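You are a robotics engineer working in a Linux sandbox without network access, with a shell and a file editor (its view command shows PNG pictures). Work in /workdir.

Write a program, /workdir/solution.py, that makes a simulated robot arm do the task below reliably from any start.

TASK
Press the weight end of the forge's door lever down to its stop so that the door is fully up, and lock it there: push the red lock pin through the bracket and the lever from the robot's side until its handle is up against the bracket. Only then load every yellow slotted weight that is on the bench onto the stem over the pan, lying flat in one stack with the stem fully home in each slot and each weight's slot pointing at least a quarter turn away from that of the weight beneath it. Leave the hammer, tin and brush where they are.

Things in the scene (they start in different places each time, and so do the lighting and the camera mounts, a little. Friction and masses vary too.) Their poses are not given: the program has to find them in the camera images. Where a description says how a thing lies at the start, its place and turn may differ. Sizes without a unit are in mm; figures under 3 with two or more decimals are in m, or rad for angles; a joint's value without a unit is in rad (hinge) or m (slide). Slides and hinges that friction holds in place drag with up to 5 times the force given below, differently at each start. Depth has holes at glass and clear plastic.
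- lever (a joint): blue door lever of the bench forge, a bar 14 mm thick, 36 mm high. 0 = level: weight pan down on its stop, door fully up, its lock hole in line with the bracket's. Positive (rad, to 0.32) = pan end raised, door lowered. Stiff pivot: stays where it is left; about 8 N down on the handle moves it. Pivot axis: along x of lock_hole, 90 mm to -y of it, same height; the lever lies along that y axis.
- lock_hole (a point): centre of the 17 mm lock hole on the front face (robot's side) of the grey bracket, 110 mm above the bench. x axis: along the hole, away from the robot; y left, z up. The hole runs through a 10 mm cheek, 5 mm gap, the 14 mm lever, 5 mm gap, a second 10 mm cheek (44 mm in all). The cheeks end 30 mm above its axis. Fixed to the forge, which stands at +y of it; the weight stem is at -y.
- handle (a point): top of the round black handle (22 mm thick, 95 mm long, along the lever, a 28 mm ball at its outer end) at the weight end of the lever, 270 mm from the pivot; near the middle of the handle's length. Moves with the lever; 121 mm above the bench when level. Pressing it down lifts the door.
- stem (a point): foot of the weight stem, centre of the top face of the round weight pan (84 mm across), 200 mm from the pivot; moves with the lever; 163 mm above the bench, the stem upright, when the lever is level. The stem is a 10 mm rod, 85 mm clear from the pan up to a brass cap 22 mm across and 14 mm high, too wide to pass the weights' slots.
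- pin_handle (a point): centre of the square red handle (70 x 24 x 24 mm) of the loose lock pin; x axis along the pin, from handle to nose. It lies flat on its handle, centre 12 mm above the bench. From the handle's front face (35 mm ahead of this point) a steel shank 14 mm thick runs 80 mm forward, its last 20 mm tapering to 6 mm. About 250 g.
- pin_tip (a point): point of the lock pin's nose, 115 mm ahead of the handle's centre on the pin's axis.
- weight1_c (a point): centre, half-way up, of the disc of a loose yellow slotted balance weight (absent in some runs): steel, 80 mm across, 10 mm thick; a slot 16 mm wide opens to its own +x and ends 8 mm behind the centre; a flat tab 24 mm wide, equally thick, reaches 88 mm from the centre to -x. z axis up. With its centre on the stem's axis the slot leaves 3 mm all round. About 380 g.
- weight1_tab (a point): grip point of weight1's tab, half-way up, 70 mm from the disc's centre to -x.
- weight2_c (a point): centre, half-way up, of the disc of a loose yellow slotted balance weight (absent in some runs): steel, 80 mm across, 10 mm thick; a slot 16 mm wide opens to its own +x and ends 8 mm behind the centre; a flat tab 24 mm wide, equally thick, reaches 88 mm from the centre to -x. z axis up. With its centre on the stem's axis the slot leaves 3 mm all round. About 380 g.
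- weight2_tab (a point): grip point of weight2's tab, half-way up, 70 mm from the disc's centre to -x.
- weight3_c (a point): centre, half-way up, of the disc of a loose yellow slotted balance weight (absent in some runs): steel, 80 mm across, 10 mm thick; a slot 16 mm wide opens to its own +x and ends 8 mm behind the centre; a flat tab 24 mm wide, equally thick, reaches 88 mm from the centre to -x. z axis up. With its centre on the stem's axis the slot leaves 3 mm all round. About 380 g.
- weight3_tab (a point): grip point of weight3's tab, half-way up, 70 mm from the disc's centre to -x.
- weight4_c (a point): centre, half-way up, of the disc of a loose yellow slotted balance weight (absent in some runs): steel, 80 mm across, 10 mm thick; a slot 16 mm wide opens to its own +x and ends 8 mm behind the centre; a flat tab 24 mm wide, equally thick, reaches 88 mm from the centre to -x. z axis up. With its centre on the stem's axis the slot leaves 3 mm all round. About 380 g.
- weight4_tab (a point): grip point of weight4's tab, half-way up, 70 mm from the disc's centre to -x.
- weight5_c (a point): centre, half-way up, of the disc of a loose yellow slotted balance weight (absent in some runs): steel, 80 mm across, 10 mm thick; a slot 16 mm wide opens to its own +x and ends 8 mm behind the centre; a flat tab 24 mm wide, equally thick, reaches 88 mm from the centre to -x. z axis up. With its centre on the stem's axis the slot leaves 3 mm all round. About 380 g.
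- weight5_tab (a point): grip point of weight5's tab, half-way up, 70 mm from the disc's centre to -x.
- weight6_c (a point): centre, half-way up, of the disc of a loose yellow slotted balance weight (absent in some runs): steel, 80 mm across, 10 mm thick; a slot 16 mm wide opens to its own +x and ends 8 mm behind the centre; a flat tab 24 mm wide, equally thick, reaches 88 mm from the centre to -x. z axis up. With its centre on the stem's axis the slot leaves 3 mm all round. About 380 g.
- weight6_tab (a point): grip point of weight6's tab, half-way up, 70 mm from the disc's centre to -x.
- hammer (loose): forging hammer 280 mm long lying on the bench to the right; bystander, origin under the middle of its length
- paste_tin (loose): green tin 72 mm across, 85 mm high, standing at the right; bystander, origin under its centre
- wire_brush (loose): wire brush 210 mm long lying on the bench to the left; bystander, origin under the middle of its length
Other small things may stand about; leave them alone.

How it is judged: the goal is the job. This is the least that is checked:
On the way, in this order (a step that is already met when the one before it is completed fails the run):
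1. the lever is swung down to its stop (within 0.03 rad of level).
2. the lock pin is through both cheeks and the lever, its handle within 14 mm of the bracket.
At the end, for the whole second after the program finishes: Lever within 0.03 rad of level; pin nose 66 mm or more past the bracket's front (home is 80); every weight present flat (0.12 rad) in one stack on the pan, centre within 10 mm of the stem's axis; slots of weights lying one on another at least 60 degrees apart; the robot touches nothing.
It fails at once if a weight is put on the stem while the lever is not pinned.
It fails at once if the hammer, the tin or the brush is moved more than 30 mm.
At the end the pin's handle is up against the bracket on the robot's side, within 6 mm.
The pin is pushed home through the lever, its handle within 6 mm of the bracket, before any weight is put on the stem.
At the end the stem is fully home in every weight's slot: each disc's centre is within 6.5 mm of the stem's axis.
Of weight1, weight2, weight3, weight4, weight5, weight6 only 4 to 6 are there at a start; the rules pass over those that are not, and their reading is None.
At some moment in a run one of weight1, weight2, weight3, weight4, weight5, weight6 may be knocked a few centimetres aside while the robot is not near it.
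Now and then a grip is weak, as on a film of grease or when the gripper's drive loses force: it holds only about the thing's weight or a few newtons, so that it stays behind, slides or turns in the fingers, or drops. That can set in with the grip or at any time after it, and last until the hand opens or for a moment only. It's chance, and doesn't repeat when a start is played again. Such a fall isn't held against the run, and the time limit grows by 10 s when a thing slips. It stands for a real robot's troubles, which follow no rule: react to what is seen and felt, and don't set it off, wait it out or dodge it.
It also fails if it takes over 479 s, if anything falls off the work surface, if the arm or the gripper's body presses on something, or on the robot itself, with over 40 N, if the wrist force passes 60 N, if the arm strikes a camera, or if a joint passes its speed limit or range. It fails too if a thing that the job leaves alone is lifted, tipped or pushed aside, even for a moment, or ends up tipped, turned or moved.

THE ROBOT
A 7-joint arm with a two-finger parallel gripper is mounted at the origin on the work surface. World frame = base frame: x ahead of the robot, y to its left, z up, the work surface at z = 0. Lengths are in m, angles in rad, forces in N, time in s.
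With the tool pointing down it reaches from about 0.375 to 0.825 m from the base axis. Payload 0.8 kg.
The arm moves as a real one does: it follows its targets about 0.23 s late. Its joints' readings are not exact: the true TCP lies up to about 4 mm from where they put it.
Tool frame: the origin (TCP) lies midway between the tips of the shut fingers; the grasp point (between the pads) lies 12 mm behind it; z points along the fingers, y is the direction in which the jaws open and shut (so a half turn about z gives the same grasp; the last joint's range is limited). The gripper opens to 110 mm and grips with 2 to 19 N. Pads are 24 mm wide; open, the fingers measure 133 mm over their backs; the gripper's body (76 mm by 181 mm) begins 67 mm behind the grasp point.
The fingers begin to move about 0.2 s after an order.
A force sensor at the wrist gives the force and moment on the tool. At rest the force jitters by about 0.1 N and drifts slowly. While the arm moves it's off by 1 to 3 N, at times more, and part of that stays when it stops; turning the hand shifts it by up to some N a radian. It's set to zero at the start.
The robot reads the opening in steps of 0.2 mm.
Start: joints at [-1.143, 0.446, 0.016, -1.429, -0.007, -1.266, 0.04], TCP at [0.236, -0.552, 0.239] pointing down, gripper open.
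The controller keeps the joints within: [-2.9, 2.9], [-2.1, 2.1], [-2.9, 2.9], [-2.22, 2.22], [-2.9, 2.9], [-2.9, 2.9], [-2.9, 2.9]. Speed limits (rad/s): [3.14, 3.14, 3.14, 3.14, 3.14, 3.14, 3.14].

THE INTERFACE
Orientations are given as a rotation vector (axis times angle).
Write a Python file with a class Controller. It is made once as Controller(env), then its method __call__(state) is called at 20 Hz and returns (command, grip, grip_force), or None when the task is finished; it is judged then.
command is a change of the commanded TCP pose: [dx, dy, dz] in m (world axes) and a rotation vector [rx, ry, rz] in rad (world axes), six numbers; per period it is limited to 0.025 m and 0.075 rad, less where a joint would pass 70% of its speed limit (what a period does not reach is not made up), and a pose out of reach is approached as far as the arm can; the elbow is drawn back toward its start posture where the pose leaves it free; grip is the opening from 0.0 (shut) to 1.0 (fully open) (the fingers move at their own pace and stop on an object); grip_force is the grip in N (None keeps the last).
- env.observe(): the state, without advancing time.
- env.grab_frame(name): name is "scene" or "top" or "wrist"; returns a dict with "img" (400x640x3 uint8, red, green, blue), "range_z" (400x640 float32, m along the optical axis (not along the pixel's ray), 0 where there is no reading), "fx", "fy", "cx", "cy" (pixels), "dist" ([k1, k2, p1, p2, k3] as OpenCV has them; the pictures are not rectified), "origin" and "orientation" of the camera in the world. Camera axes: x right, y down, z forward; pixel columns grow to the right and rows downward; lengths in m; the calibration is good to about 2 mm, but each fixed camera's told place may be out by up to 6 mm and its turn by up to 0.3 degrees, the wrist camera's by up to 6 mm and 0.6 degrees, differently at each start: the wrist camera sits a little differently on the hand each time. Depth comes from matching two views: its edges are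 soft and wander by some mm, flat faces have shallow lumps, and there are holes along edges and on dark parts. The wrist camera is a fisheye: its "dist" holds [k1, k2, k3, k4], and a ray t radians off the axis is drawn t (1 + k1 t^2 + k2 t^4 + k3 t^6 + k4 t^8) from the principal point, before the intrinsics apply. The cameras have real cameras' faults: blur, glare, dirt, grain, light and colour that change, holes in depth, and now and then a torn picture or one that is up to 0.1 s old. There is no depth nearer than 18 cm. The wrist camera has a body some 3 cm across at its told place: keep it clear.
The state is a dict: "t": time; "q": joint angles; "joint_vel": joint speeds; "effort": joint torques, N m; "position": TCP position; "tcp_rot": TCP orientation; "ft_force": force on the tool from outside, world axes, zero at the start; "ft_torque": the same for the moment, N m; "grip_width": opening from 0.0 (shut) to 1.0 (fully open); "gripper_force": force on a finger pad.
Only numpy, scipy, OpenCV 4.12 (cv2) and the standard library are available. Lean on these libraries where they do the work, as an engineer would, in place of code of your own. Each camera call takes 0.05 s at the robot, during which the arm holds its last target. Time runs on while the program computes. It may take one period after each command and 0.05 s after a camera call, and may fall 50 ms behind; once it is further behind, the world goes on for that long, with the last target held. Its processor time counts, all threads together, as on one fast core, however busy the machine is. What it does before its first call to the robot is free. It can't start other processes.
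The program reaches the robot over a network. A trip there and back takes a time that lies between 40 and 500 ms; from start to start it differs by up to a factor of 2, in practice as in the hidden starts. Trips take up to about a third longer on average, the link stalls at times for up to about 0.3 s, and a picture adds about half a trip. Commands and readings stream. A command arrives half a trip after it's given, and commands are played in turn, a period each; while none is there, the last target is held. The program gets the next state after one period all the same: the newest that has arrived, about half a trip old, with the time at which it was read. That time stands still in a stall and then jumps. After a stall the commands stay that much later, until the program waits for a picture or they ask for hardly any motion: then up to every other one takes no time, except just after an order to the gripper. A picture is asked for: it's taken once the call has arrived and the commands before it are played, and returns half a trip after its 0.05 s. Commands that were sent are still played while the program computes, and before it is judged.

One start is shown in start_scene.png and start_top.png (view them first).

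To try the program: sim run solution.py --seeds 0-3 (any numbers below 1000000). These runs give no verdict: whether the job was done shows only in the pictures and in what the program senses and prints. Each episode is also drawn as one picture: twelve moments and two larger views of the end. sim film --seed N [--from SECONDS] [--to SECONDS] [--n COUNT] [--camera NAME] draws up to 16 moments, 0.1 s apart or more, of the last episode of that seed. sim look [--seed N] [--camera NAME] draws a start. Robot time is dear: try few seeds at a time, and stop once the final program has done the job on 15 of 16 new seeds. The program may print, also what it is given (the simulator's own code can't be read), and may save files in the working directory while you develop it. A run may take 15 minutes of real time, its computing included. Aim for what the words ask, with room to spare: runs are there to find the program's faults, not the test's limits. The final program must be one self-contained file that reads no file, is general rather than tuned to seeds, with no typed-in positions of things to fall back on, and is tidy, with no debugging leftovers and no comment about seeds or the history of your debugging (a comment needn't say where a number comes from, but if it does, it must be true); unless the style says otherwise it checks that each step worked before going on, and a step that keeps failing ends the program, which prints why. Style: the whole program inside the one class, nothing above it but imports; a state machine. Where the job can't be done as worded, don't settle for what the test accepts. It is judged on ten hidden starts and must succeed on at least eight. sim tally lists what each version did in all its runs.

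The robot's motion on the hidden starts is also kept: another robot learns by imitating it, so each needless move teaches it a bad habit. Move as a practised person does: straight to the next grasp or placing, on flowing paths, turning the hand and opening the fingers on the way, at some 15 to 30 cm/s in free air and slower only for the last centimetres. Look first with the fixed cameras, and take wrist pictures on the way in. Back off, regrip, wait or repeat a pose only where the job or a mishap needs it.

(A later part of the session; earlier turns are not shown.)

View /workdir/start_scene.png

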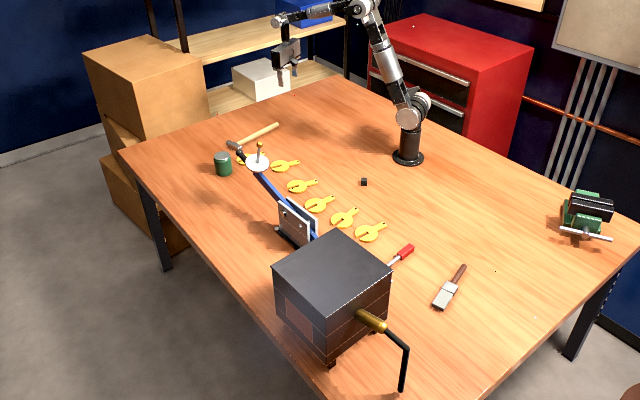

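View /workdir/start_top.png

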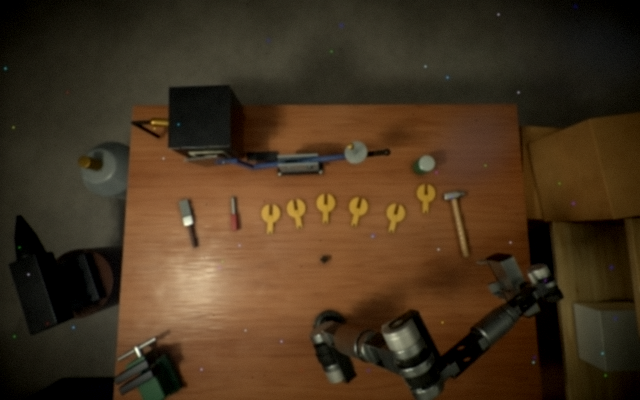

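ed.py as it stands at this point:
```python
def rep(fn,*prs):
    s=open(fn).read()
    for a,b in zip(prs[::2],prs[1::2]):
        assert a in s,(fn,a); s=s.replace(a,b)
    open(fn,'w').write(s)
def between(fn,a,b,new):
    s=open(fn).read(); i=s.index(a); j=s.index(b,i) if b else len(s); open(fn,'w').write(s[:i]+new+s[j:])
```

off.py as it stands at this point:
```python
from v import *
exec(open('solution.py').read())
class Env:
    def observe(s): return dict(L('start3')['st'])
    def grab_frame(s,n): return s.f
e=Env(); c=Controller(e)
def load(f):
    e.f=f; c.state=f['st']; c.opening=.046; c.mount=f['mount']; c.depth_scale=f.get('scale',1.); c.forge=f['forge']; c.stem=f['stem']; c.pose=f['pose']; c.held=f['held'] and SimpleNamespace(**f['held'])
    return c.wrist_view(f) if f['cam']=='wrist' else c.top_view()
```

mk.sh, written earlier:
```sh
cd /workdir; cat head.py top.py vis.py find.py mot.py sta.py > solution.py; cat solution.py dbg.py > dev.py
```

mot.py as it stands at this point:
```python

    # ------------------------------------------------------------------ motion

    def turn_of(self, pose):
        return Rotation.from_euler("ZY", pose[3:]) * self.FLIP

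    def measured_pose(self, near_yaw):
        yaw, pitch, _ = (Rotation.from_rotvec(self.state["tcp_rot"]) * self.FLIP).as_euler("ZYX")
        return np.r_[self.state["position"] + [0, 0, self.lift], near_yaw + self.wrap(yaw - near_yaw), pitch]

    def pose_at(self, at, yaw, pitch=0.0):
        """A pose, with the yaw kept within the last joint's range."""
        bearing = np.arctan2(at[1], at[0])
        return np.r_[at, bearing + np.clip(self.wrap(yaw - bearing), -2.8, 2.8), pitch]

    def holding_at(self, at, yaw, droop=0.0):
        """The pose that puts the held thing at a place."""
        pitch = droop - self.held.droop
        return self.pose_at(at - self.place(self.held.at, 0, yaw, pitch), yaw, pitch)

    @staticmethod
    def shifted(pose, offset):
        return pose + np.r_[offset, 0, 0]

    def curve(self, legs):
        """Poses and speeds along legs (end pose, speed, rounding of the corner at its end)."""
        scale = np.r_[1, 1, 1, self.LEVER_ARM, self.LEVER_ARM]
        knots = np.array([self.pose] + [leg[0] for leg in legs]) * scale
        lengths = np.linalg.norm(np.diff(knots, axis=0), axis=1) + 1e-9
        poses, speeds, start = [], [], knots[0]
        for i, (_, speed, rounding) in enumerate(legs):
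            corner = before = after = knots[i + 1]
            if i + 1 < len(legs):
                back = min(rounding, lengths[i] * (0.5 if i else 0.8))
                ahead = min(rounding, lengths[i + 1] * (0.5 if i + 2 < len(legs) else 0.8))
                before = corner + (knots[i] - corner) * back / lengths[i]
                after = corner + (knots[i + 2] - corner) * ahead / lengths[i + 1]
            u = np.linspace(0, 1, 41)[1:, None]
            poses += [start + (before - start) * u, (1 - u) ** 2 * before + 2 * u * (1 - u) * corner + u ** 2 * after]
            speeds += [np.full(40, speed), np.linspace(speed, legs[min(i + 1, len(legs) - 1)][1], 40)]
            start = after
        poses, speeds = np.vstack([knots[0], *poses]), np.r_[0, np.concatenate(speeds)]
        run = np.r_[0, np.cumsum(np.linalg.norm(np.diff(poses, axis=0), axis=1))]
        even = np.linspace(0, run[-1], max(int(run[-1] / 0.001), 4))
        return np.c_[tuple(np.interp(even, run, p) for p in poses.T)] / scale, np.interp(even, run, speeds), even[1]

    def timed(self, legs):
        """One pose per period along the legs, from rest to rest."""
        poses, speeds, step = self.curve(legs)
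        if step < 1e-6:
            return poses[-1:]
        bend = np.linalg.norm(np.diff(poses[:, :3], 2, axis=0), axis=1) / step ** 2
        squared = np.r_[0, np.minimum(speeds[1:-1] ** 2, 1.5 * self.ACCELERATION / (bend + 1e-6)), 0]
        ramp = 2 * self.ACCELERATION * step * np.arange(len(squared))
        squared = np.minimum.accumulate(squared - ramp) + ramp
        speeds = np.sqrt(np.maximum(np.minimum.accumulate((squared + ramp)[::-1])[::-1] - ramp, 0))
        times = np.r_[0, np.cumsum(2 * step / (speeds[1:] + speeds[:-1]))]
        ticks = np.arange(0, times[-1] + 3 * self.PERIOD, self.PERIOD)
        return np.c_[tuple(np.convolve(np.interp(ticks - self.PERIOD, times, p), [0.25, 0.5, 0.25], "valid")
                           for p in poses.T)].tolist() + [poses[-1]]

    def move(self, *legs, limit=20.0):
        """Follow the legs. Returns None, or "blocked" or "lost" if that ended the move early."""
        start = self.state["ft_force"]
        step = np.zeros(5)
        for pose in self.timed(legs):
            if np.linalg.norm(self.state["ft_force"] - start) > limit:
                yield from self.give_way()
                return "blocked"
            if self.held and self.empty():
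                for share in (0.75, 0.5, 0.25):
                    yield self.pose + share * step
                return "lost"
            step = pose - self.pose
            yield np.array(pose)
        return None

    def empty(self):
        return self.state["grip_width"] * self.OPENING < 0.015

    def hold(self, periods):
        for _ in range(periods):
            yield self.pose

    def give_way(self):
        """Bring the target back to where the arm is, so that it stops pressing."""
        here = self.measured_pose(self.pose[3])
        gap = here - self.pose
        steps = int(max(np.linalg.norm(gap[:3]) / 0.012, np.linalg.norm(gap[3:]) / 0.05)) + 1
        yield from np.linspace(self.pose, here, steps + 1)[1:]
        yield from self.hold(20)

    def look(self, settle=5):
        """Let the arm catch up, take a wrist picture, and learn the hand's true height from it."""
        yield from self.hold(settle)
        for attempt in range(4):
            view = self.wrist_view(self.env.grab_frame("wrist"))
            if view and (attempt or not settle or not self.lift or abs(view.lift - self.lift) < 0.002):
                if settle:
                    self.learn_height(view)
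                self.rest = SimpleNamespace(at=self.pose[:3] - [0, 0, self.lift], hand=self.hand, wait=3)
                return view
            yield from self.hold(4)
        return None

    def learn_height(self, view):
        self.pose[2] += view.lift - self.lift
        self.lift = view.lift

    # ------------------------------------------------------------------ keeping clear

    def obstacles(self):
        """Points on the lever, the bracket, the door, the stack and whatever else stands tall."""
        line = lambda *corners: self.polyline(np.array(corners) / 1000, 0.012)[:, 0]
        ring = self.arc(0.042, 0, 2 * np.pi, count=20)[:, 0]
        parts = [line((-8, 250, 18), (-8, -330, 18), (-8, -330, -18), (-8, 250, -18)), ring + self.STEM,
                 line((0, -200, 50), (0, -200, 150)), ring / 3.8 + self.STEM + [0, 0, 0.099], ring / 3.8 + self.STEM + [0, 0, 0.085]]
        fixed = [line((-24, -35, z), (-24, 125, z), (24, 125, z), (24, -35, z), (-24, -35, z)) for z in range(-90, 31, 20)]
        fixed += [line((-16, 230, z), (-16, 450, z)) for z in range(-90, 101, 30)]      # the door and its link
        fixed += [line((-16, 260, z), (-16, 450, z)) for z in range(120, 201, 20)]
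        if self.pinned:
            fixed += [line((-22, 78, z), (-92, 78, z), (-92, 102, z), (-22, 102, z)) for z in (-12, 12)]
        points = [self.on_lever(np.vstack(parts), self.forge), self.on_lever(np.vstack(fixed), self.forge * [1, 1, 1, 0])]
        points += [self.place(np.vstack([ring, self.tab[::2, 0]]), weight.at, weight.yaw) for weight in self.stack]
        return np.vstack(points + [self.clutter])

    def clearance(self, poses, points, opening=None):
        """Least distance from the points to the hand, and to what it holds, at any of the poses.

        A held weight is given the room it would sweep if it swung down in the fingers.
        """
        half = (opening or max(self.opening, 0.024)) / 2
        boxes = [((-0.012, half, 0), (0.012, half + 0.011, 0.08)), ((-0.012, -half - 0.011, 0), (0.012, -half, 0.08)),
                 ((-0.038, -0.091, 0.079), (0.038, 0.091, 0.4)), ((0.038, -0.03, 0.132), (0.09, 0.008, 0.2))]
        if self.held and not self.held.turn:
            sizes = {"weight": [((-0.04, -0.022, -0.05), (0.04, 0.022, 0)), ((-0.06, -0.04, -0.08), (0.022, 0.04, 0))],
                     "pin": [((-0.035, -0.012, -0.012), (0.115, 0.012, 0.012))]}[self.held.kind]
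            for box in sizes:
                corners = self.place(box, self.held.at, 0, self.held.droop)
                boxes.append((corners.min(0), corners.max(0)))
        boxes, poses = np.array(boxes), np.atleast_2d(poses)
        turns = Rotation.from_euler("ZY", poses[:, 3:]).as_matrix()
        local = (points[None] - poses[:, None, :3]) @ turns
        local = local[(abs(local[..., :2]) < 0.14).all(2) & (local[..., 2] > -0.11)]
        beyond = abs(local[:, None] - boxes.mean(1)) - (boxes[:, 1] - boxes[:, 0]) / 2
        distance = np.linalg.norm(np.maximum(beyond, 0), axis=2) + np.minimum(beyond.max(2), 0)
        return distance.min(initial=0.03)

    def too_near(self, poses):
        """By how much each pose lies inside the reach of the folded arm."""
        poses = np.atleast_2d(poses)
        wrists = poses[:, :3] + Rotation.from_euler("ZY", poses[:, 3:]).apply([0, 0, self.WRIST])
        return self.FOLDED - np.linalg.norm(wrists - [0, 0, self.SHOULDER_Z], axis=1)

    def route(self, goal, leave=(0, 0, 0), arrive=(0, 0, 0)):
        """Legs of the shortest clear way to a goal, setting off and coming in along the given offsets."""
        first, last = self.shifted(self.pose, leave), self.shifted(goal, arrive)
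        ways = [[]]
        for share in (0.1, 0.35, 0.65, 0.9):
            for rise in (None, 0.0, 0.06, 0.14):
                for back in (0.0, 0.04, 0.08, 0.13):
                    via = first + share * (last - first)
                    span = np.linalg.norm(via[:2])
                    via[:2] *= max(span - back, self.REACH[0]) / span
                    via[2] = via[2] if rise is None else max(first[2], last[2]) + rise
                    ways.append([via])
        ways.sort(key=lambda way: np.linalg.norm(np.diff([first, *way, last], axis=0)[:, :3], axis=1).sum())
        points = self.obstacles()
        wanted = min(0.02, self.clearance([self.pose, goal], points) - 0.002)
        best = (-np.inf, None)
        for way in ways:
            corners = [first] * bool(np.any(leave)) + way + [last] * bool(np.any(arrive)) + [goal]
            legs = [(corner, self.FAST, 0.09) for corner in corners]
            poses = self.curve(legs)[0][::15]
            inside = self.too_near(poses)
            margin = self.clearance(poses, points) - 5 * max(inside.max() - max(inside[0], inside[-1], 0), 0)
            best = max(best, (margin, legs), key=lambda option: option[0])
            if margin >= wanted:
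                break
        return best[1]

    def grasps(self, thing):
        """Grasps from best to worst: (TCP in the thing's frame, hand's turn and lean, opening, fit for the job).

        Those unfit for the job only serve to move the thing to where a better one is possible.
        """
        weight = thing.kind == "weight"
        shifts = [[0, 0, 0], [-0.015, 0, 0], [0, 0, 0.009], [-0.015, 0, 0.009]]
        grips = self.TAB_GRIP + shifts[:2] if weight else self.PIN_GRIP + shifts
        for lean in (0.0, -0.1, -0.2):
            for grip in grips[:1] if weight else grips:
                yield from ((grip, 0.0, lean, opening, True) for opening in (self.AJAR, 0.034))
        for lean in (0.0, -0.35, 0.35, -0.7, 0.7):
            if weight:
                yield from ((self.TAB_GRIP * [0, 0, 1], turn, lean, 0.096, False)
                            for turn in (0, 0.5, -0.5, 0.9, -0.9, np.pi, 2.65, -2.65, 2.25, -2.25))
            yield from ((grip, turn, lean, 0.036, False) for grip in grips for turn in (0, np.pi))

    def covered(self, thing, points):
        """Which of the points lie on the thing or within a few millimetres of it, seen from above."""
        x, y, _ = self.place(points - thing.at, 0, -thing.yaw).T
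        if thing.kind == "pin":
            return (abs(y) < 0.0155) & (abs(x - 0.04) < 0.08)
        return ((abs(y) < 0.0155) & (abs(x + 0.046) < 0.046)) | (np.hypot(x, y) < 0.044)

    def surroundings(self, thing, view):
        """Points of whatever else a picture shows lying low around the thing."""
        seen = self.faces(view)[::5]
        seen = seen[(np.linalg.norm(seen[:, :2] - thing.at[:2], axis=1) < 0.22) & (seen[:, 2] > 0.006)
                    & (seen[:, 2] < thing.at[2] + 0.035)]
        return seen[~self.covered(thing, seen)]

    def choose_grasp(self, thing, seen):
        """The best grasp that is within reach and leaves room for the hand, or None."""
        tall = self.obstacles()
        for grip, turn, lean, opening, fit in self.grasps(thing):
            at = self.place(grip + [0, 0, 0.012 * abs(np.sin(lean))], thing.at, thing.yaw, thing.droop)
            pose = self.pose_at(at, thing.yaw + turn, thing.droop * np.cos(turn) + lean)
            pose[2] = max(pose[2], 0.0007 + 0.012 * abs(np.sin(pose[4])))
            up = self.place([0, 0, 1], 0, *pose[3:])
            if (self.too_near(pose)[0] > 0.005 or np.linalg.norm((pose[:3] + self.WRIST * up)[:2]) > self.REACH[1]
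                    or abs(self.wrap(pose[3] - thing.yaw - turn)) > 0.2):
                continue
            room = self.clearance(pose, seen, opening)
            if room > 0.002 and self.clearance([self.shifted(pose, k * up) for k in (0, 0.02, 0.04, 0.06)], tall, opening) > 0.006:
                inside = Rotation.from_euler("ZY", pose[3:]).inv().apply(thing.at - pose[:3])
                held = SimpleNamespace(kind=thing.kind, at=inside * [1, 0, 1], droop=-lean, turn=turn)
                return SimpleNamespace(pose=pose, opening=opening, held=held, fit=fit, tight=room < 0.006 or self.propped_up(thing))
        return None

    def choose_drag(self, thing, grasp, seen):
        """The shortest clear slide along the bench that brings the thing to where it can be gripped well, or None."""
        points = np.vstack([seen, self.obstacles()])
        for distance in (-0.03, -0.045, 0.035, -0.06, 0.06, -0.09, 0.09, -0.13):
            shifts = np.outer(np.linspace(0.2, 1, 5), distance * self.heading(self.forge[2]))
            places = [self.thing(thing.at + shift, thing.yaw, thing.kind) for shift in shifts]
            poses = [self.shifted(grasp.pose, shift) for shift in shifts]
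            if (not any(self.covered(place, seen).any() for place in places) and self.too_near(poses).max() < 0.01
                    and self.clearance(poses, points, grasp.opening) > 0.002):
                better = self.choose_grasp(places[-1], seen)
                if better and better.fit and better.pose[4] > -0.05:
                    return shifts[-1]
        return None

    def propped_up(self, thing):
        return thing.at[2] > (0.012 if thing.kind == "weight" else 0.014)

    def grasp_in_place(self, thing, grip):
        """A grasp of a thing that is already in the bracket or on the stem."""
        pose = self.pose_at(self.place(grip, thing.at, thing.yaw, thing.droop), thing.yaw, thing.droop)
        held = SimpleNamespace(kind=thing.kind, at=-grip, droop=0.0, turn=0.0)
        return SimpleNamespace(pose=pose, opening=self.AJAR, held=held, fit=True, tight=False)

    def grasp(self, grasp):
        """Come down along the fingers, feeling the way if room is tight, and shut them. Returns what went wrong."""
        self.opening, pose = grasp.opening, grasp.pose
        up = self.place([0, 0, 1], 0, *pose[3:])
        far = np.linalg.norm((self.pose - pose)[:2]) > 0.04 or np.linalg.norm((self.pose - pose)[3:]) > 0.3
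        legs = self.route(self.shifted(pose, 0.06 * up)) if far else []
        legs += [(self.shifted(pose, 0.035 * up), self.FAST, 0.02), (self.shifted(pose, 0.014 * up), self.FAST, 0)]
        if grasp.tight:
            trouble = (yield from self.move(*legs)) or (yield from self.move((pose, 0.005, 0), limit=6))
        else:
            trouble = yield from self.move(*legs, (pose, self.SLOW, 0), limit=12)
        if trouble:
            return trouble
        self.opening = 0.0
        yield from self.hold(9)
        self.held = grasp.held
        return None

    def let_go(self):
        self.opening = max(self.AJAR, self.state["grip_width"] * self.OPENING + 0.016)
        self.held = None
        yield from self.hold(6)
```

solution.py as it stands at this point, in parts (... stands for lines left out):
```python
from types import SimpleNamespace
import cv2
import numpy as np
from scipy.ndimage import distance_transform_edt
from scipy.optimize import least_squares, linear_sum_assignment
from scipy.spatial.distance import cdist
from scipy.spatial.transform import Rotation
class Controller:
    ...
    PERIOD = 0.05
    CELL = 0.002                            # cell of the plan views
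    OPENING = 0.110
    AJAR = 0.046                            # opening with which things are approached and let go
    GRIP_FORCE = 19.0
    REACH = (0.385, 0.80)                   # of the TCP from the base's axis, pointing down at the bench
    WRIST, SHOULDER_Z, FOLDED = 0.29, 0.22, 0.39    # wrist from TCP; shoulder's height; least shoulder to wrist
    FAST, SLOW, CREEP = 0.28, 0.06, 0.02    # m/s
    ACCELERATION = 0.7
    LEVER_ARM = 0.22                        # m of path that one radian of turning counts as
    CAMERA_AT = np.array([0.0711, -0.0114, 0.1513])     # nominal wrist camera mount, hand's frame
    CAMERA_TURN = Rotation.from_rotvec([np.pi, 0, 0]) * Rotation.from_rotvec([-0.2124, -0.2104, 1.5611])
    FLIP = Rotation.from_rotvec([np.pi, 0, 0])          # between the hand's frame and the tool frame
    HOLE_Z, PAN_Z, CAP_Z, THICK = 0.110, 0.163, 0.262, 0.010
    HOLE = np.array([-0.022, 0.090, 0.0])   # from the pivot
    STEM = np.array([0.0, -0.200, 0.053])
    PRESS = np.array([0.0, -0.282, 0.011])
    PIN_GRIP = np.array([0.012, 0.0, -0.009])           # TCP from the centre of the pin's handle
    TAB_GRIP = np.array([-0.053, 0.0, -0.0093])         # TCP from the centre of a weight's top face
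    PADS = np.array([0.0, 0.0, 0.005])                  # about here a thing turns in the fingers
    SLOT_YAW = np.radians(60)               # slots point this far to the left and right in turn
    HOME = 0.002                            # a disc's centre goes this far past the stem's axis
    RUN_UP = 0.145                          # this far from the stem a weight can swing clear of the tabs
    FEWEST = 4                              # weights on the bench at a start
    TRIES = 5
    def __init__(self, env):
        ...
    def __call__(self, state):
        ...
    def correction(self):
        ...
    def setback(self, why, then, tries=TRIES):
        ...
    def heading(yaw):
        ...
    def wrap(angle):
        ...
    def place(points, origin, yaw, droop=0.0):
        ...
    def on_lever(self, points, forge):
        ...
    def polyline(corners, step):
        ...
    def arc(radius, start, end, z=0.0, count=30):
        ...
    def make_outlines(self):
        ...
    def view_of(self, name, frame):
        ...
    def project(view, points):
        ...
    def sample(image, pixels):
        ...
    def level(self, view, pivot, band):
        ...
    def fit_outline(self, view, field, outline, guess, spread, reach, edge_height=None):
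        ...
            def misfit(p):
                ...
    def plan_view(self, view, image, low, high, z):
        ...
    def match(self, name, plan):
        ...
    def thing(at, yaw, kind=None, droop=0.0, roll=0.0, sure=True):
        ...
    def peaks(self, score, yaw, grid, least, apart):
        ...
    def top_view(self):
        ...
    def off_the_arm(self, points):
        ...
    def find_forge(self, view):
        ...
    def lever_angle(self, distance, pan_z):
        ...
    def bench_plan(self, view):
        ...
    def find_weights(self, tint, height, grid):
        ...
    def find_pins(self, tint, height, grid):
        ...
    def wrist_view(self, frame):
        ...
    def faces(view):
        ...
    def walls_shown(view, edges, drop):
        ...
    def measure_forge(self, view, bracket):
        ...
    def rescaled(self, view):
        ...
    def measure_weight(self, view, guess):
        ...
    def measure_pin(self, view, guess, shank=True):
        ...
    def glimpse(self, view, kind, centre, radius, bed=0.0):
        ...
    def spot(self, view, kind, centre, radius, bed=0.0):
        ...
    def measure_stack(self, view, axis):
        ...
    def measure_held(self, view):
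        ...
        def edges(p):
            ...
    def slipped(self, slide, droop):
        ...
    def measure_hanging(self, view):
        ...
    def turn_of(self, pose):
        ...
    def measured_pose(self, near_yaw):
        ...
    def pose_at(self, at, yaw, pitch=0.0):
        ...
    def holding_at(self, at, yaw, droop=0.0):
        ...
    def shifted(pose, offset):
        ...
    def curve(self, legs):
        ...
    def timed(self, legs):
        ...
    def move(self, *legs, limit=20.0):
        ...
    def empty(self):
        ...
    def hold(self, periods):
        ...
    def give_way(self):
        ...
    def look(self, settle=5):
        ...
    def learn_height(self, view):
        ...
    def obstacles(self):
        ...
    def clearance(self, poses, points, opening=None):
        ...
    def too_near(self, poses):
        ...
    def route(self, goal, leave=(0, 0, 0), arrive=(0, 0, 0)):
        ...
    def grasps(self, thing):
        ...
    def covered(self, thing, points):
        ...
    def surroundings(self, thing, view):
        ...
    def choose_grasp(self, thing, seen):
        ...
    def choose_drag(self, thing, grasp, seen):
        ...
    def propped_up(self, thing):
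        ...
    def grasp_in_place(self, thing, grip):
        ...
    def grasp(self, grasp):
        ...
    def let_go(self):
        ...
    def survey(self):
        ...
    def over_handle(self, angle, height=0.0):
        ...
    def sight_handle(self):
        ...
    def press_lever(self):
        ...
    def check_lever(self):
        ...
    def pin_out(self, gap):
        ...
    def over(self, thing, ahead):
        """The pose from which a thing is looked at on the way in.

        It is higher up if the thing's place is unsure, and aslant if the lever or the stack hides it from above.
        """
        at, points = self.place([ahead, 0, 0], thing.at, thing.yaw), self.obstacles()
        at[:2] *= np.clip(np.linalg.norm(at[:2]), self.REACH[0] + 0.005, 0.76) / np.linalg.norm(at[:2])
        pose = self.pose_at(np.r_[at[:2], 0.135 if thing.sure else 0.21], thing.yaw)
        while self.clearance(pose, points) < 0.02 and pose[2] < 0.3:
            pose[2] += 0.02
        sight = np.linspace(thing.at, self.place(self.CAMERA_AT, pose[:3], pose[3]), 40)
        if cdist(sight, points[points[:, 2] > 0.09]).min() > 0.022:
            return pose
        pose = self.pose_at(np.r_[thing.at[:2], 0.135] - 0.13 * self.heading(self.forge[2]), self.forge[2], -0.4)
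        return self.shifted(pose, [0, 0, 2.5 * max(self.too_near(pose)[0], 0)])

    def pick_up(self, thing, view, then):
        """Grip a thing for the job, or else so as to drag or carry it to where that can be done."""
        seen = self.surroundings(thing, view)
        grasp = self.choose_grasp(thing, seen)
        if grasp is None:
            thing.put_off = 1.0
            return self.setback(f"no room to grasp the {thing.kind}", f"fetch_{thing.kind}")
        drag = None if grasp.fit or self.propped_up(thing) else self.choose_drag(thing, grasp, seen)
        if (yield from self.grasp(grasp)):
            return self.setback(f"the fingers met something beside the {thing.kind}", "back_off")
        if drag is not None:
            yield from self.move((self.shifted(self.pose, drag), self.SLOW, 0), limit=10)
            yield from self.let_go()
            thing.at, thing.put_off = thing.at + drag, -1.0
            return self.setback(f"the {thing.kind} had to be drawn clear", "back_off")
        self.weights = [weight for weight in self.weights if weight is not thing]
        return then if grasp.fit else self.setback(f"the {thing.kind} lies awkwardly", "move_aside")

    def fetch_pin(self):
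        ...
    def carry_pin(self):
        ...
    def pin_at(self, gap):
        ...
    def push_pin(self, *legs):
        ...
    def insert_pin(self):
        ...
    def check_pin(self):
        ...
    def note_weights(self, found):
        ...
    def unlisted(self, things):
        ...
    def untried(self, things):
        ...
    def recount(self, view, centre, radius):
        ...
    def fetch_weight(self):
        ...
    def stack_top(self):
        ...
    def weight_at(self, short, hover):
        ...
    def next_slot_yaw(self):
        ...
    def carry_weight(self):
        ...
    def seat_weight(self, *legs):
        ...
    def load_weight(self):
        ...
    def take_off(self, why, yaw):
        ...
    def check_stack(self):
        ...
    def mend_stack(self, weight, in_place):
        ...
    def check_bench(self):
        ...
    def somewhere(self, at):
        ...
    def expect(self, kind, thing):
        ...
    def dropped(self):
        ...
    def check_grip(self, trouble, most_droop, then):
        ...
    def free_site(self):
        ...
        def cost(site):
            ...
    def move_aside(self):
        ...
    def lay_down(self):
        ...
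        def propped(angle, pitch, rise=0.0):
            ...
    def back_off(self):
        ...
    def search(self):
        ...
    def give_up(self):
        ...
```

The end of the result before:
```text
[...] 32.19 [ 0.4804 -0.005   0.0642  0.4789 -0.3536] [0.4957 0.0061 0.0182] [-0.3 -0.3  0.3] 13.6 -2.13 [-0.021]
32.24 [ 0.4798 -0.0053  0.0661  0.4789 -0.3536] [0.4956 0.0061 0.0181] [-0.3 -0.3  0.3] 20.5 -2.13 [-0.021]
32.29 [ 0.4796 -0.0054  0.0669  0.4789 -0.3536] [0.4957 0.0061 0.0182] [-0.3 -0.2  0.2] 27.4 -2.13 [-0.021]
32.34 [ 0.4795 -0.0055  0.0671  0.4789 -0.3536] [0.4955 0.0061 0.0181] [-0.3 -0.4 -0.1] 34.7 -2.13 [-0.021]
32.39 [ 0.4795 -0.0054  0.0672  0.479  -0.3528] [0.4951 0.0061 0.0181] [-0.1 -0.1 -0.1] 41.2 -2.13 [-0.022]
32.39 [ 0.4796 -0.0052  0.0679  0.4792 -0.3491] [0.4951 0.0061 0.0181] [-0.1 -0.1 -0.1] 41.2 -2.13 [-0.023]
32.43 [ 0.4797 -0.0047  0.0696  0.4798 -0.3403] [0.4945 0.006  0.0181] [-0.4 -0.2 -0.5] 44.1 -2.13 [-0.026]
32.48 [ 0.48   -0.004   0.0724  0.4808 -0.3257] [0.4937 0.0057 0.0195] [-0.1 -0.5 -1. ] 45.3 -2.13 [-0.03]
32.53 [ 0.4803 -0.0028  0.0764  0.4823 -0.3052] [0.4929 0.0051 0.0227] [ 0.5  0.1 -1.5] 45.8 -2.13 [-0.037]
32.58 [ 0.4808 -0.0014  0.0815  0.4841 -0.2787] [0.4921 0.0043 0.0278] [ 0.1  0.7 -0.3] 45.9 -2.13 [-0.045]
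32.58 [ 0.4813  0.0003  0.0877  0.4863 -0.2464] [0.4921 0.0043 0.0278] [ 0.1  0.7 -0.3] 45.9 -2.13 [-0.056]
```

```bash
cd /workdir && python3 - <<'E'
from ed import *
rep('mot.py','5 * max(inside.max() - max(inside[0], inside[-1], 0), 0)','5 * max(inside.max() - max(inside[0], inside[-1], -0.012), 0)')
E
sh mk.sh; python3 - <<'E'
from off import *
import glob,os
for p in sorted(glob.glob('d/r*.pkl'),key=os.path.getmtime)[-10:]:
  n=os.path.basename(p)[:-4]; l=L(n)['log']; q=np.array([x['q'] for x in l]); t=np.array([x['t'] for x in l]); P=np.array([x['pose'] for x in l]); tn=c.too_near(P)
  i=np.where(tn>-0.005)[0]
  print(n,abs(q).max(0).round(2),tn.max().round(3),sorted({(int(t[k]),l[k]['tag']) for k in i}))
l=L('ra788')['log']
for x in l:
  if 26.5<x['t']<28.6 and int(x['t']*20)%3==0: print('%.2f'%x['t'],x['pose'].round(3),x['position'].round(3),x['q'].round(2),c.too_near(x['pose']).round(3))
E
```

```text
r7e91 [1.14 0.77 0.48 2.06 0.25 1.59 2.39] -0.074 []
r301d [1.14 0.78 0.36 2.11 0.43 1.44 1.43] -0.042 []
rd461 [1.3  0.74 0.42 2.19 1.07 1.56 2.72] 0.002 [(43, 'lay_down'), (44, 'lay_down')]
rbe23 [1.47 0.72 0.55 2.2  0.86 1.5  2.27] -0.006 []
r9176 [1.14 0.78 0.52 2.19 0.95 1.47 2.64] -0.001 [(81, 'lay_down'), (84, 'back_off'), (84, 'fetch_weight')]
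rfc73 [1.14 0.85 0.42 2.07 0.16 1.48 1.46] -0.057 []
r6d87 [1.14 0.78 0.27 1.95 0.14 1.59 1.44] -0.104 []
rbedc [1.14 0.7  0.28 2.08 0.13 1.53 1.45] -0.055 []
ra788 [1.14 0.8  0.57 2.21 0.65 1.41 2.67] 0.0 [(27, 'fetch_weight'), (28, 'fetch_weight'), (30, 'fetch_weight')]
rca27 [1.14 0.82 0.36 2.2  0.62 1.44 1.57] -0.032 []
26.58 [ 0.429  0.046  0.187 -0.07  -0.4  ] [0.46  0.094 0.193] [ 0.5   0.1  -0.19 -2.07 -0.16 -0.67  0.49] [-0.007]
27.62 [ 0.431  0.044  0.182 -0.046 -0.398] [0.429 0.046 0.189] [ 0.57  0.01 -0.33 -2.21 -0.22 -0.55  0.48] [-0.006]
27.77 [ 0.438  0.037  0.167  0.024 -0.392] [0.429 0.046 0.189] [ 0.57  0.01 -0.33 -2.21 -0.22 -0.55  0.48] [-0.003]
27.94 [ 0.448  0.027  0.142  0.136 -0.382] [0.429 0.046 0.189] [ 0.57  0.01 -0.33 -2.21 -0.22 -0.55  0.48] [-0.001]
28.07 [ 0.459  0.015  0.114  0.261 -0.371] [0.429 0.046 0.189] [ 0.57  0.01 -0.33 -2.21 -0.22 -0.55  0.48] [-0.004]
28.24 [ 0.471  0.004  0.087  0.382 -0.36 ] [0.43  0.047 0.189] [ 0.57  0.01 -0.33 -2.21 -0.21 -0.55  0.45] [-0.012]
28.38 [ 0.483 -0.005  0.055  0.493 -0.351] [0.432 0.045 0.183] [ 0.55  0.02 -0.33 -2.21 -0.17 -0.53  0.37] [-0.023]
```

```bash
cd /workdir && python3 - <<'E'
from ed import *
rep('sta.py','2.5 * max(self.too_near(pose)[0], 0)])','2 * max(self.too_near(pose)[0] + 0.03, 0)])')
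rep('sta.py','''            yield from self.move((self.shifted(self.pose, drag), self.SLOW, 0), limit=10)
''','''            yield from self.move((self.shifted(self.pose, drag), self.SLOW, 0), limit=12)
            yield from self.hold(3)
''')
E
sh mk.sh; awk 'length>120{print FILENAME": "FNR": "length}' top.py vis.py find.py mot.py sta.py; python3 -m pyflakes solution.py 2>&1 | head; python3 - <<'E'
import re
s=open('/workdir/solution.py').read()
for n in set(re.findall(r'def (\w+)',s))|set(re.findall(r'self\.(\w+)',s))|set(re.findall(r'^    ([A-Z_]+)',s,re.M)):
    if len(re.findall(r'\b'+n+r'\b',s))<2: print('unused',n)
E
sed -n '/def survey/,$p' solution.py | head -c 29000
```

```text
find.py: 29: 121
find.py: 122: 121
find.py: 133: 126
find.py: 154: 128
mot.py: 117: 133
mot.py: 118: 123
mot.py: 123: 122
mot.py: 225: 131
mot.py: 228: 132
sta.py: 16: 128
sta.py: 21: 125
sta.py: 149: 129
sta.py: 257: 122
sta.py: 290: 125
sta.py: 300: 129
sta.py: 306: 124
sta.py: 365: 130
sta.py: 388: 127
sta.py: 396: 121
sta.py: 417: 126
sta.py: 441: 124
unused __init__
unused __call__
    def survey(self):
        """Find the forge, the pin and the weights with the top camera."""
        view = self.top_view()
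        self.forge = view and self.find_forge(view)
        if self.forge is None:
            yield self.pose
            return self.setback("the forge is not to be seen", "survey")
        plan = self.bench_plan(view)
        self.weights, pins = self.find_weights(*plan), self.find_pins(*plan)
        self.pin = pins[0] if pins else None
        self.total = max(len(self.weights), self.FEWEST)
        ahead = self.heading(self.forge[2])
        self.sites = [self.thing(thing.at - max(thing.at @ ahead - self.forge[:2] @ ahead[:2] + back, 0) * ahead, self.forge[2])
                      for things, back in ((self.weights, 0.14), (pins, 0.17)) for thing in things]
        tall = cv2.medianBlur(np.nan_to_num(view.height), 3) > 0.03
        points = view.points[tall & self.off_the_arm(view.points) & (view.height < 0.4)]
        across, along, _ = self.place(points - np.r_[self.forge[:2], 0], 0, -self.forge[2]).T
        points = points[((abs(across - 0.02) > 0.08) | (abs(along + 0.06) > 0.28)) & (np.linalg.norm(points, axis=1) < 0.95)]
        self.clutter = points[np.unique(np.rint(points / 0.016), axis=0, return_index=True)[1]]
        return "sight_handle"

    def over_handle(self, angle, height=0.0):
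        at = self.on_lever(self.PRESS, np.r_[self.forge[:3], angle])
        return self.pose_at(at + [0, 0, height + 0.012 * np.sin(angle)], self.forge[2] - np.pi / 2)

    def sight_handle(self):
        """Measure the lever from above its handle."""
        yield from self.move(*self.route(self.over_handle(self.forge[3], 0.125)))
        view = yield from self.look()
        forge = view and self.measure_forge(view, bracket=False)
        if forge is None:
            return self.setback("the lever's handle is not to be seen", "sight_handle")
        self.forge = forge
        return "press_lever"

    def press_lever(self):
        """Press the handle along its arc with the shut fingers until the stop is felt."""
        self.opening = 0.0
        zero, radius = self.state["ft_force"][2], -self.PRESS[1]
        angle, stop = self.forge[3] + 0.01 / radius, self.over_handle(0.0)[2]
        legs = self.timed([(self.over_handle(angle, 0.015), 0.15, 0), (self.over_handle(angle), self.SLOW, 0)])
        yield from (pose for pose in legs if pose[2] > legs[-1][2] + 0.001)
        drag = 0.0
        while angle > -0.03 / radius:
            push, above = self.state["ft_force"][2] - zero, self.measured_pose(0.0)[2] - stop
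            if above > 0.003:
                drag = push
            if push > 48 or (above < 0.003 and push > max(drag, 3.0) + 4):
                break
            creep = np.interp(drag, [20, 40], [0.006, 0.002])
            angle -= np.clip(4 * (angle * radius + drag / 5000), creep, self.SLOW) * self.PERIOD / radius
            yield self.over_handle(max(angle, 0), min(angle, 0) * radius)
        self.forge[3] = 0.0
        return "check_lever"

    def check_lever(self):
        """On the way to the pin, measure the hole and the stem and see that the lever is level."""
        spot = lambda x, y, z: self.on_lever([x, y, z - self.HOLE_Z], self.forge)
        legs = [(self.pose_at(spot(-0.07, -0.07, 0.27), self.forge[2]), self.FAST, 0)]
        if self.pose[2] < 0.2:
            legs = [(self.over_handle(0.0, 0.07), self.FAST, 0.04),
                    (self.pose_at(spot(-0.08, -0.25, 0.265), self.forge[2] - 1.05), self.FAST, 0.07)] + legs
        yield from self.move(*legs, limit=58)
        self.opening = self.AJAR
        view = yield from self.look(7)
        forge = view and self.measure_forge(view, bracket=True)
        if forge is not None:
            self.forge, view = forge, self.rescaled(view)
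            forge = self.measure_forge(view, bracket=True)
        if forge is None:
            return self.setback("the bracket is not to be seen", "check_lever")
        self.learn_height(view)
        self.forge, self.stem = forge, self.on_lever(self.STEM, forge)
        if forge[3] > 0.012:
            return self.setback("the lever is not down", "sight_handle")
        self.recount(view, view.origin, 0.33)
        return "fetch_pin"

    # ------------------------------------------------------------------ states: the pin

    def pin_out(self, gap):
        """Centre of the pin's handle when its face is this far from the bracket."""
        return self.on_lever(self.HOLE - [0.035 + gap, 0, 0], self.forge * [1, 1, 1, 0])

    def over(self, thing, ahead):
        """The pose from which a thing is looked at on the way in.

        It is higher up if the thing's place is unsure, and aslant if the lever or the stack hides it from above.
        """
        at, points = self.place([ahead, 0, 0], thing.at, thing.yaw), self.obstacles()
        at[:2] *= np.clip(np.linalg.norm(at[:2]), self.REACH[0] + 0.005, 0.76) / np.linalg.norm(at[:2])
        pose = self.pose_at(np.r_[at[:2], 0.135 if thing.sure else 0.21], thing.yaw)
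        while self.clearance(pose, points) < 0.02 and pose[2] < 0.3:
            pose[2] += 0.02
        sight = np.linspace(thing.at, self.place(self.CAMERA_AT, pose[:3], pose[3]), 40)
        if cdist(sight, points[points[:, 2] > 0.09]).min() > 0.022:
            return pose
        pose = self.pose_at(np.r_[thing.at[:2], 0.135] - 0.13 * self.heading(self.forge[2]), self.forge[2], -0.4)
        return self.shifted(pose, [0, 0, 2 * max(self.too_near(pose)[0] + 0.03, 0)])

    def pick_up(self, thing, view, then):
        """Grip a thing for the job, or else so as to drag or carry it to where that can be done."""
        seen = self.surroundings(thing, view)
        grasp = self.choose_grasp(thing, seen)
        if grasp is None:
            thing.put_off = 1.0
            return self.setback(f"no room to grasp the {thing.kind}", f"fetch_{thing.kind}")
        drag = None if grasp.fit or self.propped_up(thing) else self.choose_drag(thing, grasp, seen)
        if (yield from self.grasp(grasp)):
            return self.setback(f"the fingers met something beside the {thing.kind}", "back_off")
        if drag is not None:
            yield from self.move((self.shifted(self.pose, drag), self.SLOW, 0), limit=12)
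            yield from self.hold(3)
            yield from self.let_go()
            thing.at, thing.put_off = thing.at + drag, -1.0
            return self.setback(f"the {thing.kind} had to be drawn clear", "back_off")
        self.weights = [weight for weight in self.weights if weight is not thing]
        return then if grasp.fit else self.setback(f"the {thing.kind} lies awkwardly", "move_aside")

    def fetch_pin(self):
        if self.pin is None:
            return "search"
        self.opening = self.AJAR
        yield from self.move(*self.route(self.over(self.pin, 0.02)))
        view = yield from self.look()
        found = self.spot(view, "pin", self.pin.at, 0.08 if self.pin.sure else 0.2) if view else []
        if not found:
            return self.setback("the pin is not where it was expected", "search")
        sure, self.pin = self.pin.sure, found[0]
        self.recount(view, self.pin.at, 0.2)
        if not sure and np.linalg.norm((self.pin.at - view.origin)[:2]) > 0.1:
            return "fetch_pin"
        return (yield from self.pick_up(self.pin, view, "carry_pin"))

    def carry_pin(self):
        """Bring the pin's nose before the hole and see that the pin still sits right."""
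        goal = self.holding_at(self.pin_out(0.100), self.forge[2])
        trouble = yield from self.move(*self.route(goal, (0, 0, 0.05), -0.02 * self.heading(self.forge[2])))
        return (yield from self.check_grip(trouble, 0.13, "insert_pin"))

    def pin_at(self, gap):
        return self.holding_at(self.pin_out(gap), self.forge[2])

    def push_pin(self, *legs):
        """Follow the legs, push the handle against the bracket and let go. False if the pin stuck before it was in."""
        trouble = yield from self.move(*legs, (self.pin_at(0.004), self.SLOW, 0), (self.pin_at(-0.003), self.CREEP, 0), limit=20)
        if trouble == "blocked" and np.linalg.norm((self.pose - self.pin_at(0))[:3]) > 0.035:
            return False
        yield from self.hold(2)
        yield from self.let_go()
        return True

    def insert_pin(self):
        if (yield from self.push_pin((self.pin_at(0.092), self.SLOW, 0.003), (self.pin_at(0.07), 0.7 * self.SLOW, 0))):
            return "check_pin"
        yield from self.move((self.pin_at(0.100), self.SLOW, 0), limit=55)
        return self.setback("the pin does not go in", "lay_down")

    def check_pin(self):
        """From above the bracket, see that the handle is up against it; if not, grip it again and push."""
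        above = self.pose_at(self.pin_out(-0.005) + [0, 0, 0.085], self.forge[2])
        yield from self.move((self.shifted(self.pose, [0, 0, max(0.16 - self.pose[2], 0)]), self.FAST, 0.03),
                             (above, self.FAST, 0), limit=55)
        view = yield from self.look()
        if view is None:
            return self.setback("the bracket is not to be seen", "check_pin")
        points = self.place(view.points[::2, ::2].reshape(-1, 3) - self.pin_out(0), 0, -self.forge[2])
        points = points[(abs(points[:, 1]) < 0.01) & (abs(points[:, 2]) < 0.04) & (abs(points[:, 0] + 0.045) < 0.07)]
        if len(points) < 100:
            self.pin = self.somewhere(self.pin_out(0.04))
            return self.setback("the pin is not in the bracket", "fetch_pin")
        guess = self.thing(self.pin_out(-0.035 - np.percentile(points[:, 0], 3)), self.forge[2])
        pin = self.measure_pin(view, guess, shank=False)
        if pin is None:
            return self.setback("the pin's handle can't be measured", "check_pin")
        gap = (self.pin_out(0) - pin.at) @ self.heading(self.forge[2])
        if gap < 0.002:
            self.pinned = True
            return "fetch_weight"
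        if (yield from self.grasp(self.grasp_in_place(pin, self.PIN_GRIP * [0, 0, 1]))):
            return self.setback("the fingers met something beside the pin", "check_pin")
        if (yield from self.push_pin((self.pin_at(max(gap, 0.005)), self.CREEP, 0.002))):
            return self.setback("the pin was not home", "check_pin")
        yield from self.move((self.pin_at(0.100), self.SLOW, 0), limit=55)
        return self.setback("the pin does not go in", "lay_down")

    # ------------------------------------------------------------------ states: the weights

    def note_weights(self, found):
        """Put newly seen weights on the list, each in place of an older sighting of it, even if since knocked aside."""
        if found and self.weights:
            moved = np.minimum(cdist([old.at[:2] for old in self.weights], [new.at[:2] for new in found]), 0.09)
            seen_again = [old for old, new in zip(*linear_sum_assignment(moved)) if moved[old, new] < 0.09]
            self.weights = [weight for old, weight in enumerate(self.weights) if old not in seen_again]
        self.weights = found + self.weights

    def unlisted(self, things):
        """Those of the things that lie clear of every weight on the list."""
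        return [new for new in things if all(np.linalg.norm(new.at[:2] - old.at[:2]) > 0.05 for old in self.weights)]

    def untried(self, things):
        """Those of the things that no search has led to yet, marked as tried."""
        things = [new for new in things if all(np.linalg.norm(new.at[:2] - old[:2]) > 0.03 for old in self.tried)]
        self.tried += [new.at for new in things]
        return things

    def recount(self, view, centre, radius):
        """Look through a wrist picture for weights that glare has hidden from the top camera."""
        self.note_weights(self.spot(view, "weight", centre, radius))
        self.total = max(self.total, len(self.weights))

    def fetch_weight(self):
        """Pick up a weight near the next run-up, and near the stem before the growing stack overhangs it."""
        if self.stack_upset:
            return "check_stack"
        if not self.weights:
            return "search" if len(self.stack) < self.total else "check_bench"
        run_up = self.stem - self.RUN_UP * self.heading(self.next_slot_yaw()) * bool(self.stack)
        self.weights.sort(key=lambda w: w.sure + w.put_off + np.linalg.norm((w.at - self.stem)[:2])
                          + 0.5 * np.linalg.norm((w.at - run_up)[:2]))
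        guess = self.weights[0]
        self.opening = self.AJAR
        yield from self.move(*self.route(self.over(guess, -0.05)))
        view = yield from self.look()
        radius = 0.11 if guess.sure else 0.2
        found = self.spot(view, "weight", guess.at, radius) if view else []
        self.note_weights(found)
        self.weights = [weight for weight in self.weights if weight is not guess]
        off = lambda weight: np.linalg.norm(weight.at[:2] - guess.at[:2])
        found = sorted((w for w in found if off(w) < 0.095 or not guess.sure),
                       key=lambda w: off(w) - 50 * max(w.at[2] - 0.012, 0))
        if not found:
            hints = self.untried(self.unlisted(self.glimpse(view, "weight", guess.at, radius))[:1]) if view else []
            for hint in hints:
                hint.put_off = -1.0
            self.weights += hints
            return self.setback("a weight is not where it was expected", "fetch_weight" if hints else "search")
        if not guess.sure and (self.propped_up(found[0]) or np.linalg.norm((found[0].at - view.origin)[:2]) > 0.1):
            found[0].put_off = -1.0
            return "fetch_weight"
        return (yield from self.pick_up(found[0], view, "carry_weight"))

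    def stack_top(self):
        return self.PAN_Z + len(self.stack) * self.THICK

    def weight_at(self, short, hover):
        """The pose that holds the weight this far short of the stem's axis and this far above its bed."""
        at = np.r_[self.stem[:2], self.stack_top() + self.THICK + hover]
        return self.holding_at(at - short * self.heading(self.slot_yaw), self.slot_yaw)

    def next_slot_yaw(self):
        """Where the next slot is to point: well to the other side of the last one, the first away from the hand."""
        if not self.stack:
            return self.forge[2] + np.copysign(self.SLOT_YAW, self.place(self.stem - self.pose[:3], 0, -self.forge[2])[1])
        last = self.wrap(self.stack[-1].yaw - self.forge[2])
        return self.forge[2] - np.copysign(max(2 * self.SLOT_YAW - abs(last), self.SLOT_YAW), last)

    def carry_weight(self):
        """Bring the weight round the stack into line with the stem and see how it sits in the fingers."""
        self.slot_yaw = self.next_slot_yaw()
        leave = (0, 0, 0.05 if self.pose[2] < 0.1 else 0.0)
        trouble = yield from self.move(*self.route(self.weight_at(self.RUN_UP, 0.015), leave))
        return (yield from self.check_grip(trouble, 0.35 - self.held.droop, "load_weight"))

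    def seat_weight(self, *legs):
        """Follow the legs, slide the weight home, lower it and let go. False if it stuck before it was on."""
        at = self.weight_at
        trouble = yield from self.move(*legs, (at(-self.HOME, 0.005), 0.8 * self.SLOW, 0.003),
                                       (at(-self.HOME, -0.0005), self.CREEP, 0), limit=10)
        if trouble == "blocked" and np.linalg.norm((self.pose - at(0, 0))[:2]) > 0.012:
            return False
        yield from self.let_go()
        return True

    def load_weight(self):
        at = self.weight_at
        if (yield from self.seat_weight((at(0.1, 0.014), self.FAST, 0.015), (at(0.06, 0.012), self.FAST, 0.006),
                                        (at(0.036, 0.01), self.SLOW, 0))):
            return "check_stack"
        return (yield from self.take_off("the weight does not go on", self.slot_yaw))

    def take_off(self, why, yaw):
        """Draw the held weight back from the stem, to put it down and look at the stack afresh."""
        self.stack_upset = True
        raised = np.r_[self.pose[:2], self.weight_at(0.0, 0.018)[2], self.pose[3:]]
        away = self.RUN_UP - self.TAB_GRIP[0] - (self.stem - self.pose[:3]) @ self.heading(yaw)
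        yield from self.move((raised, self.SLOW, 0.005), (self.shifted(raised, -away * self.heading(yaw)), 0.1, 0), limit=40)
        return self.setback(why, "lay_down")

    def check_stack(self):
        """From just above, see that the weights lie flat, home and turned enough, and mend what does not."""
        top = self.stack_top() + self.THICK
        above = self.pose_at(np.r_[self.stem[:2], top + 0.06] - 0.058 * self.heading(self.slot_yaw), self.slot_yaw)
        if self.stack_upset:
            legs = self.route(above)
        else:
            legs = [(self.shifted(self.pose, [0, 0, max(top + 0.03 - self.pose[2], 0)]), self.FAST, 0.02), (above, self.FAST, 0)]
        yield from self.move(*legs, limit=55)
        view = yield from self.look()
        if view is None:
            return self.setback("the stack is not to be seen", "check_stack")
        cap = self.arc(0.011, 0, 2 * np.pi, self.CAP_Z)
        axis, agree = self.fit_outline(view, view.blind, lambda p: cap + [p[0], p[1], 0], self.stem[:2], [0.004, 0.004], 20)
        axis = axis if agree > 0.8 else self.stem[:2].copy()
        self.stem[:2] += 0.6 * (axis - self.stem[:2])
        count, weight = self.measure_stack(view, axis)
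        if count and weight is None:
            return self.setback("the uppermost weight can't be measured", "check_stack")

        fallen = count < len(self.stack) + (not self.stack_upset)
        self.stack, self.stack_upset = self.stack[:max(count - 1, 0)], False
        if fallen:
            self.weights.append(self.somewhere(self.stem - 0.08 * self.heading(self.slot_yaw)))
        apart = lambda upper, lower: abs(self.wrap(upper.yaw - lower.yaw)) > np.radians(95)
        sound = all(lower.home for lower in self.stack) and all(map(apart, self.stack[1:], self.stack))
        if weight:
            along, across, height = self.place(weight.at - np.r_[axis, self.stack_top()], 0, -weight.yaw)
            if not (sound and along > -0.002 and np.hypot(along, across) < 0.005 and height < self.THICK + 0.004
                    and np.hypot(weight.droop, weight.roll) < 0.06 and (count == 1 or apart(weight, self.stack[-1]))):
                return (yield from self.mend_stack(weight, sound and along > -0.035 and abs(across) < 0.008))
            self.stack.append(weight)
        return self.setback("a weight has fallen off the stack", "fetch_weight") if fallen else "fetch_weight"

    def mend_stack(self, weight, in_place):
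        """Grip the uppermost weight again, and seat it where it is or take it off."""
        if (yield from self.grasp(self.grasp_in_place(weight, self.TAB_GRIP))):
            return self.setback("the fingers met something beside the stack", "check_stack")
        self.slot_yaw = self.next_slot_yaw() if self.stack else weight.yaw
        if in_place and abs(self.wrap(self.slot_yaw - weight.yaw)) < 0.6:
            raised = self.holding_at(weight.at + [0, 0, 0.006], weight.yaw)
            if (yield from self.seat_weight((raised, 2 * self.CREEP, 0.003))):
                return self.setback("the weight was not seated", "check_stack")
        return (yield from self.take_off("the stack is out of order", weight.yaw))

    def check_bench(self):
        """See that no weight is left."""
        view = self.top_view()
        self.weights = self.find_weights(*self.bench_plan(view)) if view else []
        yield self.pose
        if self.weights:
            return self.setback("there is another weight", "fetch_weight")
        print(f"Done: lever pinned, {len(self.stack)} weights on the stem.")
        return None

    # ------------------------------------------------------------------ states: mishaps

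    def somewhere(self, at):
        """A thing believed to lie near a point."""
        return self.thing(np.r_[at[:2], self.THICK], np.arctan2(at[1], at[0]), sure=False)

    def expect(self, kind, thing):
        """Note where the pin or a weight now lies, and name the state that fetches it."""
        if kind == "pin":
            self.pin = thing
        else:
            self.weights.append(thing)
        return f"fetch_{kind}"

    def dropped(self):
        kind, self.held = self.held.kind, None
        here = self.measured_pose(0.0)
        return self.setback(f"the {kind} slipped out", self.expect(kind, self.somewhere(here[:3] + 0.04 * self.heading(here[3]))))

    def check_grip(self, trouble, most_droop, then):
        """After a carry: go on if the thing sits well enough in the fingers, else mend the grip."""
        view = None if trouble else (yield from self.look(0))
        yield self.pose
        if self.empty():
            return self.dropped()
        slip = view and self.measure_held(view)
        if slip is None or abs(slip[1]) > most_droop or not -0.006 < slip[0] < 0.012:
            return self.setback(f"the {self.held.kind} does not sit right in the fingers", "lay_down")
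        slide, droop = slip[0], slip[1] * (self.held.kind == "weight")   # the thin pin shows its droop too faintly
        if abs(slide) > 0.0015 or abs(droop) > 0.03:
            self.held.at, self.held.droop = self.slipped(slide, droop), self.held.droop + droop
        return then

    def free_site(self):
        """The nearest place with room to put the held thing down."""
        points = self.obstacles()

        def cost(site):
            crowded = any(np.linalg.norm(site.at[:2] - other.at[:2]) < 0.09 for other in self.weights)
            cramped = np.linalg.norm(points[:, :2] - site.at[:2], axis=1).min() < 0.065
            return 2 * crowded + cramped + 0.5 * (np.linalg.norm(site.at) < 0.49) + np.linalg.norm(site.at[:2] - self.pose[:2])

        return min(self.sites, key=cost)

    def move_aside(self):
        """Carry a thing that can't be gripped for the job to a free place, turned the usual way."""
        held, site = self.held, self.free_site()
        goal = self.pose_at(site.at, site.yaw + held.turn, self.pose[4])
        goal[:3] = np.r_[site.at[:2], self.THICK if held.kind == "weight" else 0.012] - self.place(held.at, 0, *goal[3:])
        goal[2] += 0.003
        leave = self.place([0, 0, 0.05], 0, *self.pose[3:])
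        trouble = yield from self.move(*self.route(self.shifted(goal, [0, 0, 0.14]), leave))
        view = None if trouble == "lost" else (yield from self.look(1))
        if view and not held.turn and self.measure_hanging(view) > held.droop + 0.3:
            return self.setback(f"the {held.kind} does not sit right in the fingers", "lay_down")
        trouble = yield from self.move((self.shifted(goal, [0, 0, 0.015]), 0.1, 0), (goal, self.CREEP, 0), limit=10)
        if trouble == "lost":
            return self.dropped()
        yield from self.let_go()
        self.expect(held.kind, self.thing(site.at, goal[3] - held.turn))
        return "back_off"

    def lay_down(self):
        """Put a thing that has shifted in the fingers on the bench, far end first, to grip it afresh."""
        kind, site = self.held.kind, self.free_site()
        ahead = 0.04 if kind == "weight" else 0.115
        far_end, length = site.at * [1, 1, 0] + ahead * self.heading(site.yaw), ahead + self.held.at[0]

        def propped(angle, pitch, rise=0.0):
            return self.pose_at(self.place([-length, 0, 0], far_end + [0, 0, 0.004 + rise], site.yaw, angle), site.yaw, pitch)

        above = propped(0.0, 0.0, 0.16)
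        leave = -0.03 * self.heading(self.pose[3]) + [0, 0, max(0.16 - self.pose[2], 0)]
        trouble = yield from self.move(*self.route(above, leave), limit=30)
        view = None if trouble == "lost" else (yield from self.look(1))
        if self.empty():
            return self.dropped()
        droop = self.measure_hanging(view) if view else 0.0
        for lean in np.minimum(max(droop, 0.0), [0.7, 0.55, 0.4, 0.25]):
            steep = droop - lean + 0.05
            poses = [propped(steep * share, -lean * share) for share in (1, 0.75, 0.5, 0.25, 0)]
            if self.too_near(poses).max() < 0.005:
                break
        trouble = yield from self.move((propped(steep, -lean, 0.03), self.FAST, 0.01),
                                       *[(pose, self.SLOW, 0.01) for pose in poses], limit=40)
        if trouble == "lost":
            return self.dropped()
        yield from self.let_go()
        self.expect(kind, self.thing(site.at, site.yaw))
        return "back_off"

    def back_off(self):
        """Lift the open fingers clear and go on to look at the thing again."""
        yield from self.move((self.shifted(self.pose, self.place([0, 0, 0.06], 0, *self.pose[3:])), self.FAST, 0), limit=55)
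        return "fetch_weight" if self.pinned else "fetch_pin"

    def search(self):
        """Look for a missing thing with the top camera, and then over the whole bench with the wrist camera."""
        kind = "weight" if self.pinned else "pin"
        view = self.top_view()
        find = self.find_weights if self.pinned else self.find_pins
        found = self.untried(self.unlisted(find(*self.bench_plan(view)))) if view else []
        spots = [span * self.heading(bearing) + [0, 0, 0.35] for span, bearing in
                 ((0.52, -0.7), (0.52, 0.0), (0.52, 0.7), (0.72, -0.35), (0.72, 0.1))]
        while spots and not found:
            spots.sort(key=lambda at: np.linalg.norm(at - self.pose[:3]))
            at = spots.pop(0)
            yield from self.move(*self.route(self.pose_at(at, np.arctan2(at[1], at[0]))))
            view = yield from self.look()
            found = self.spot(view, kind, at, 0.28) if view else []
            found = self.untried(self.unlisted(found) if self.pinned else found)
        yield self.pose
        if not found and not (self.pinned and self.weights):
            return self.setback(f"the missing {kind} is nowhere to be seen", "search", tries=1)
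        for thing in found:
            self.expect(kind, thing)
        return f"fetch_{kind}"

    def give_up(self):
        yield from self.hold(2)
        return None
```

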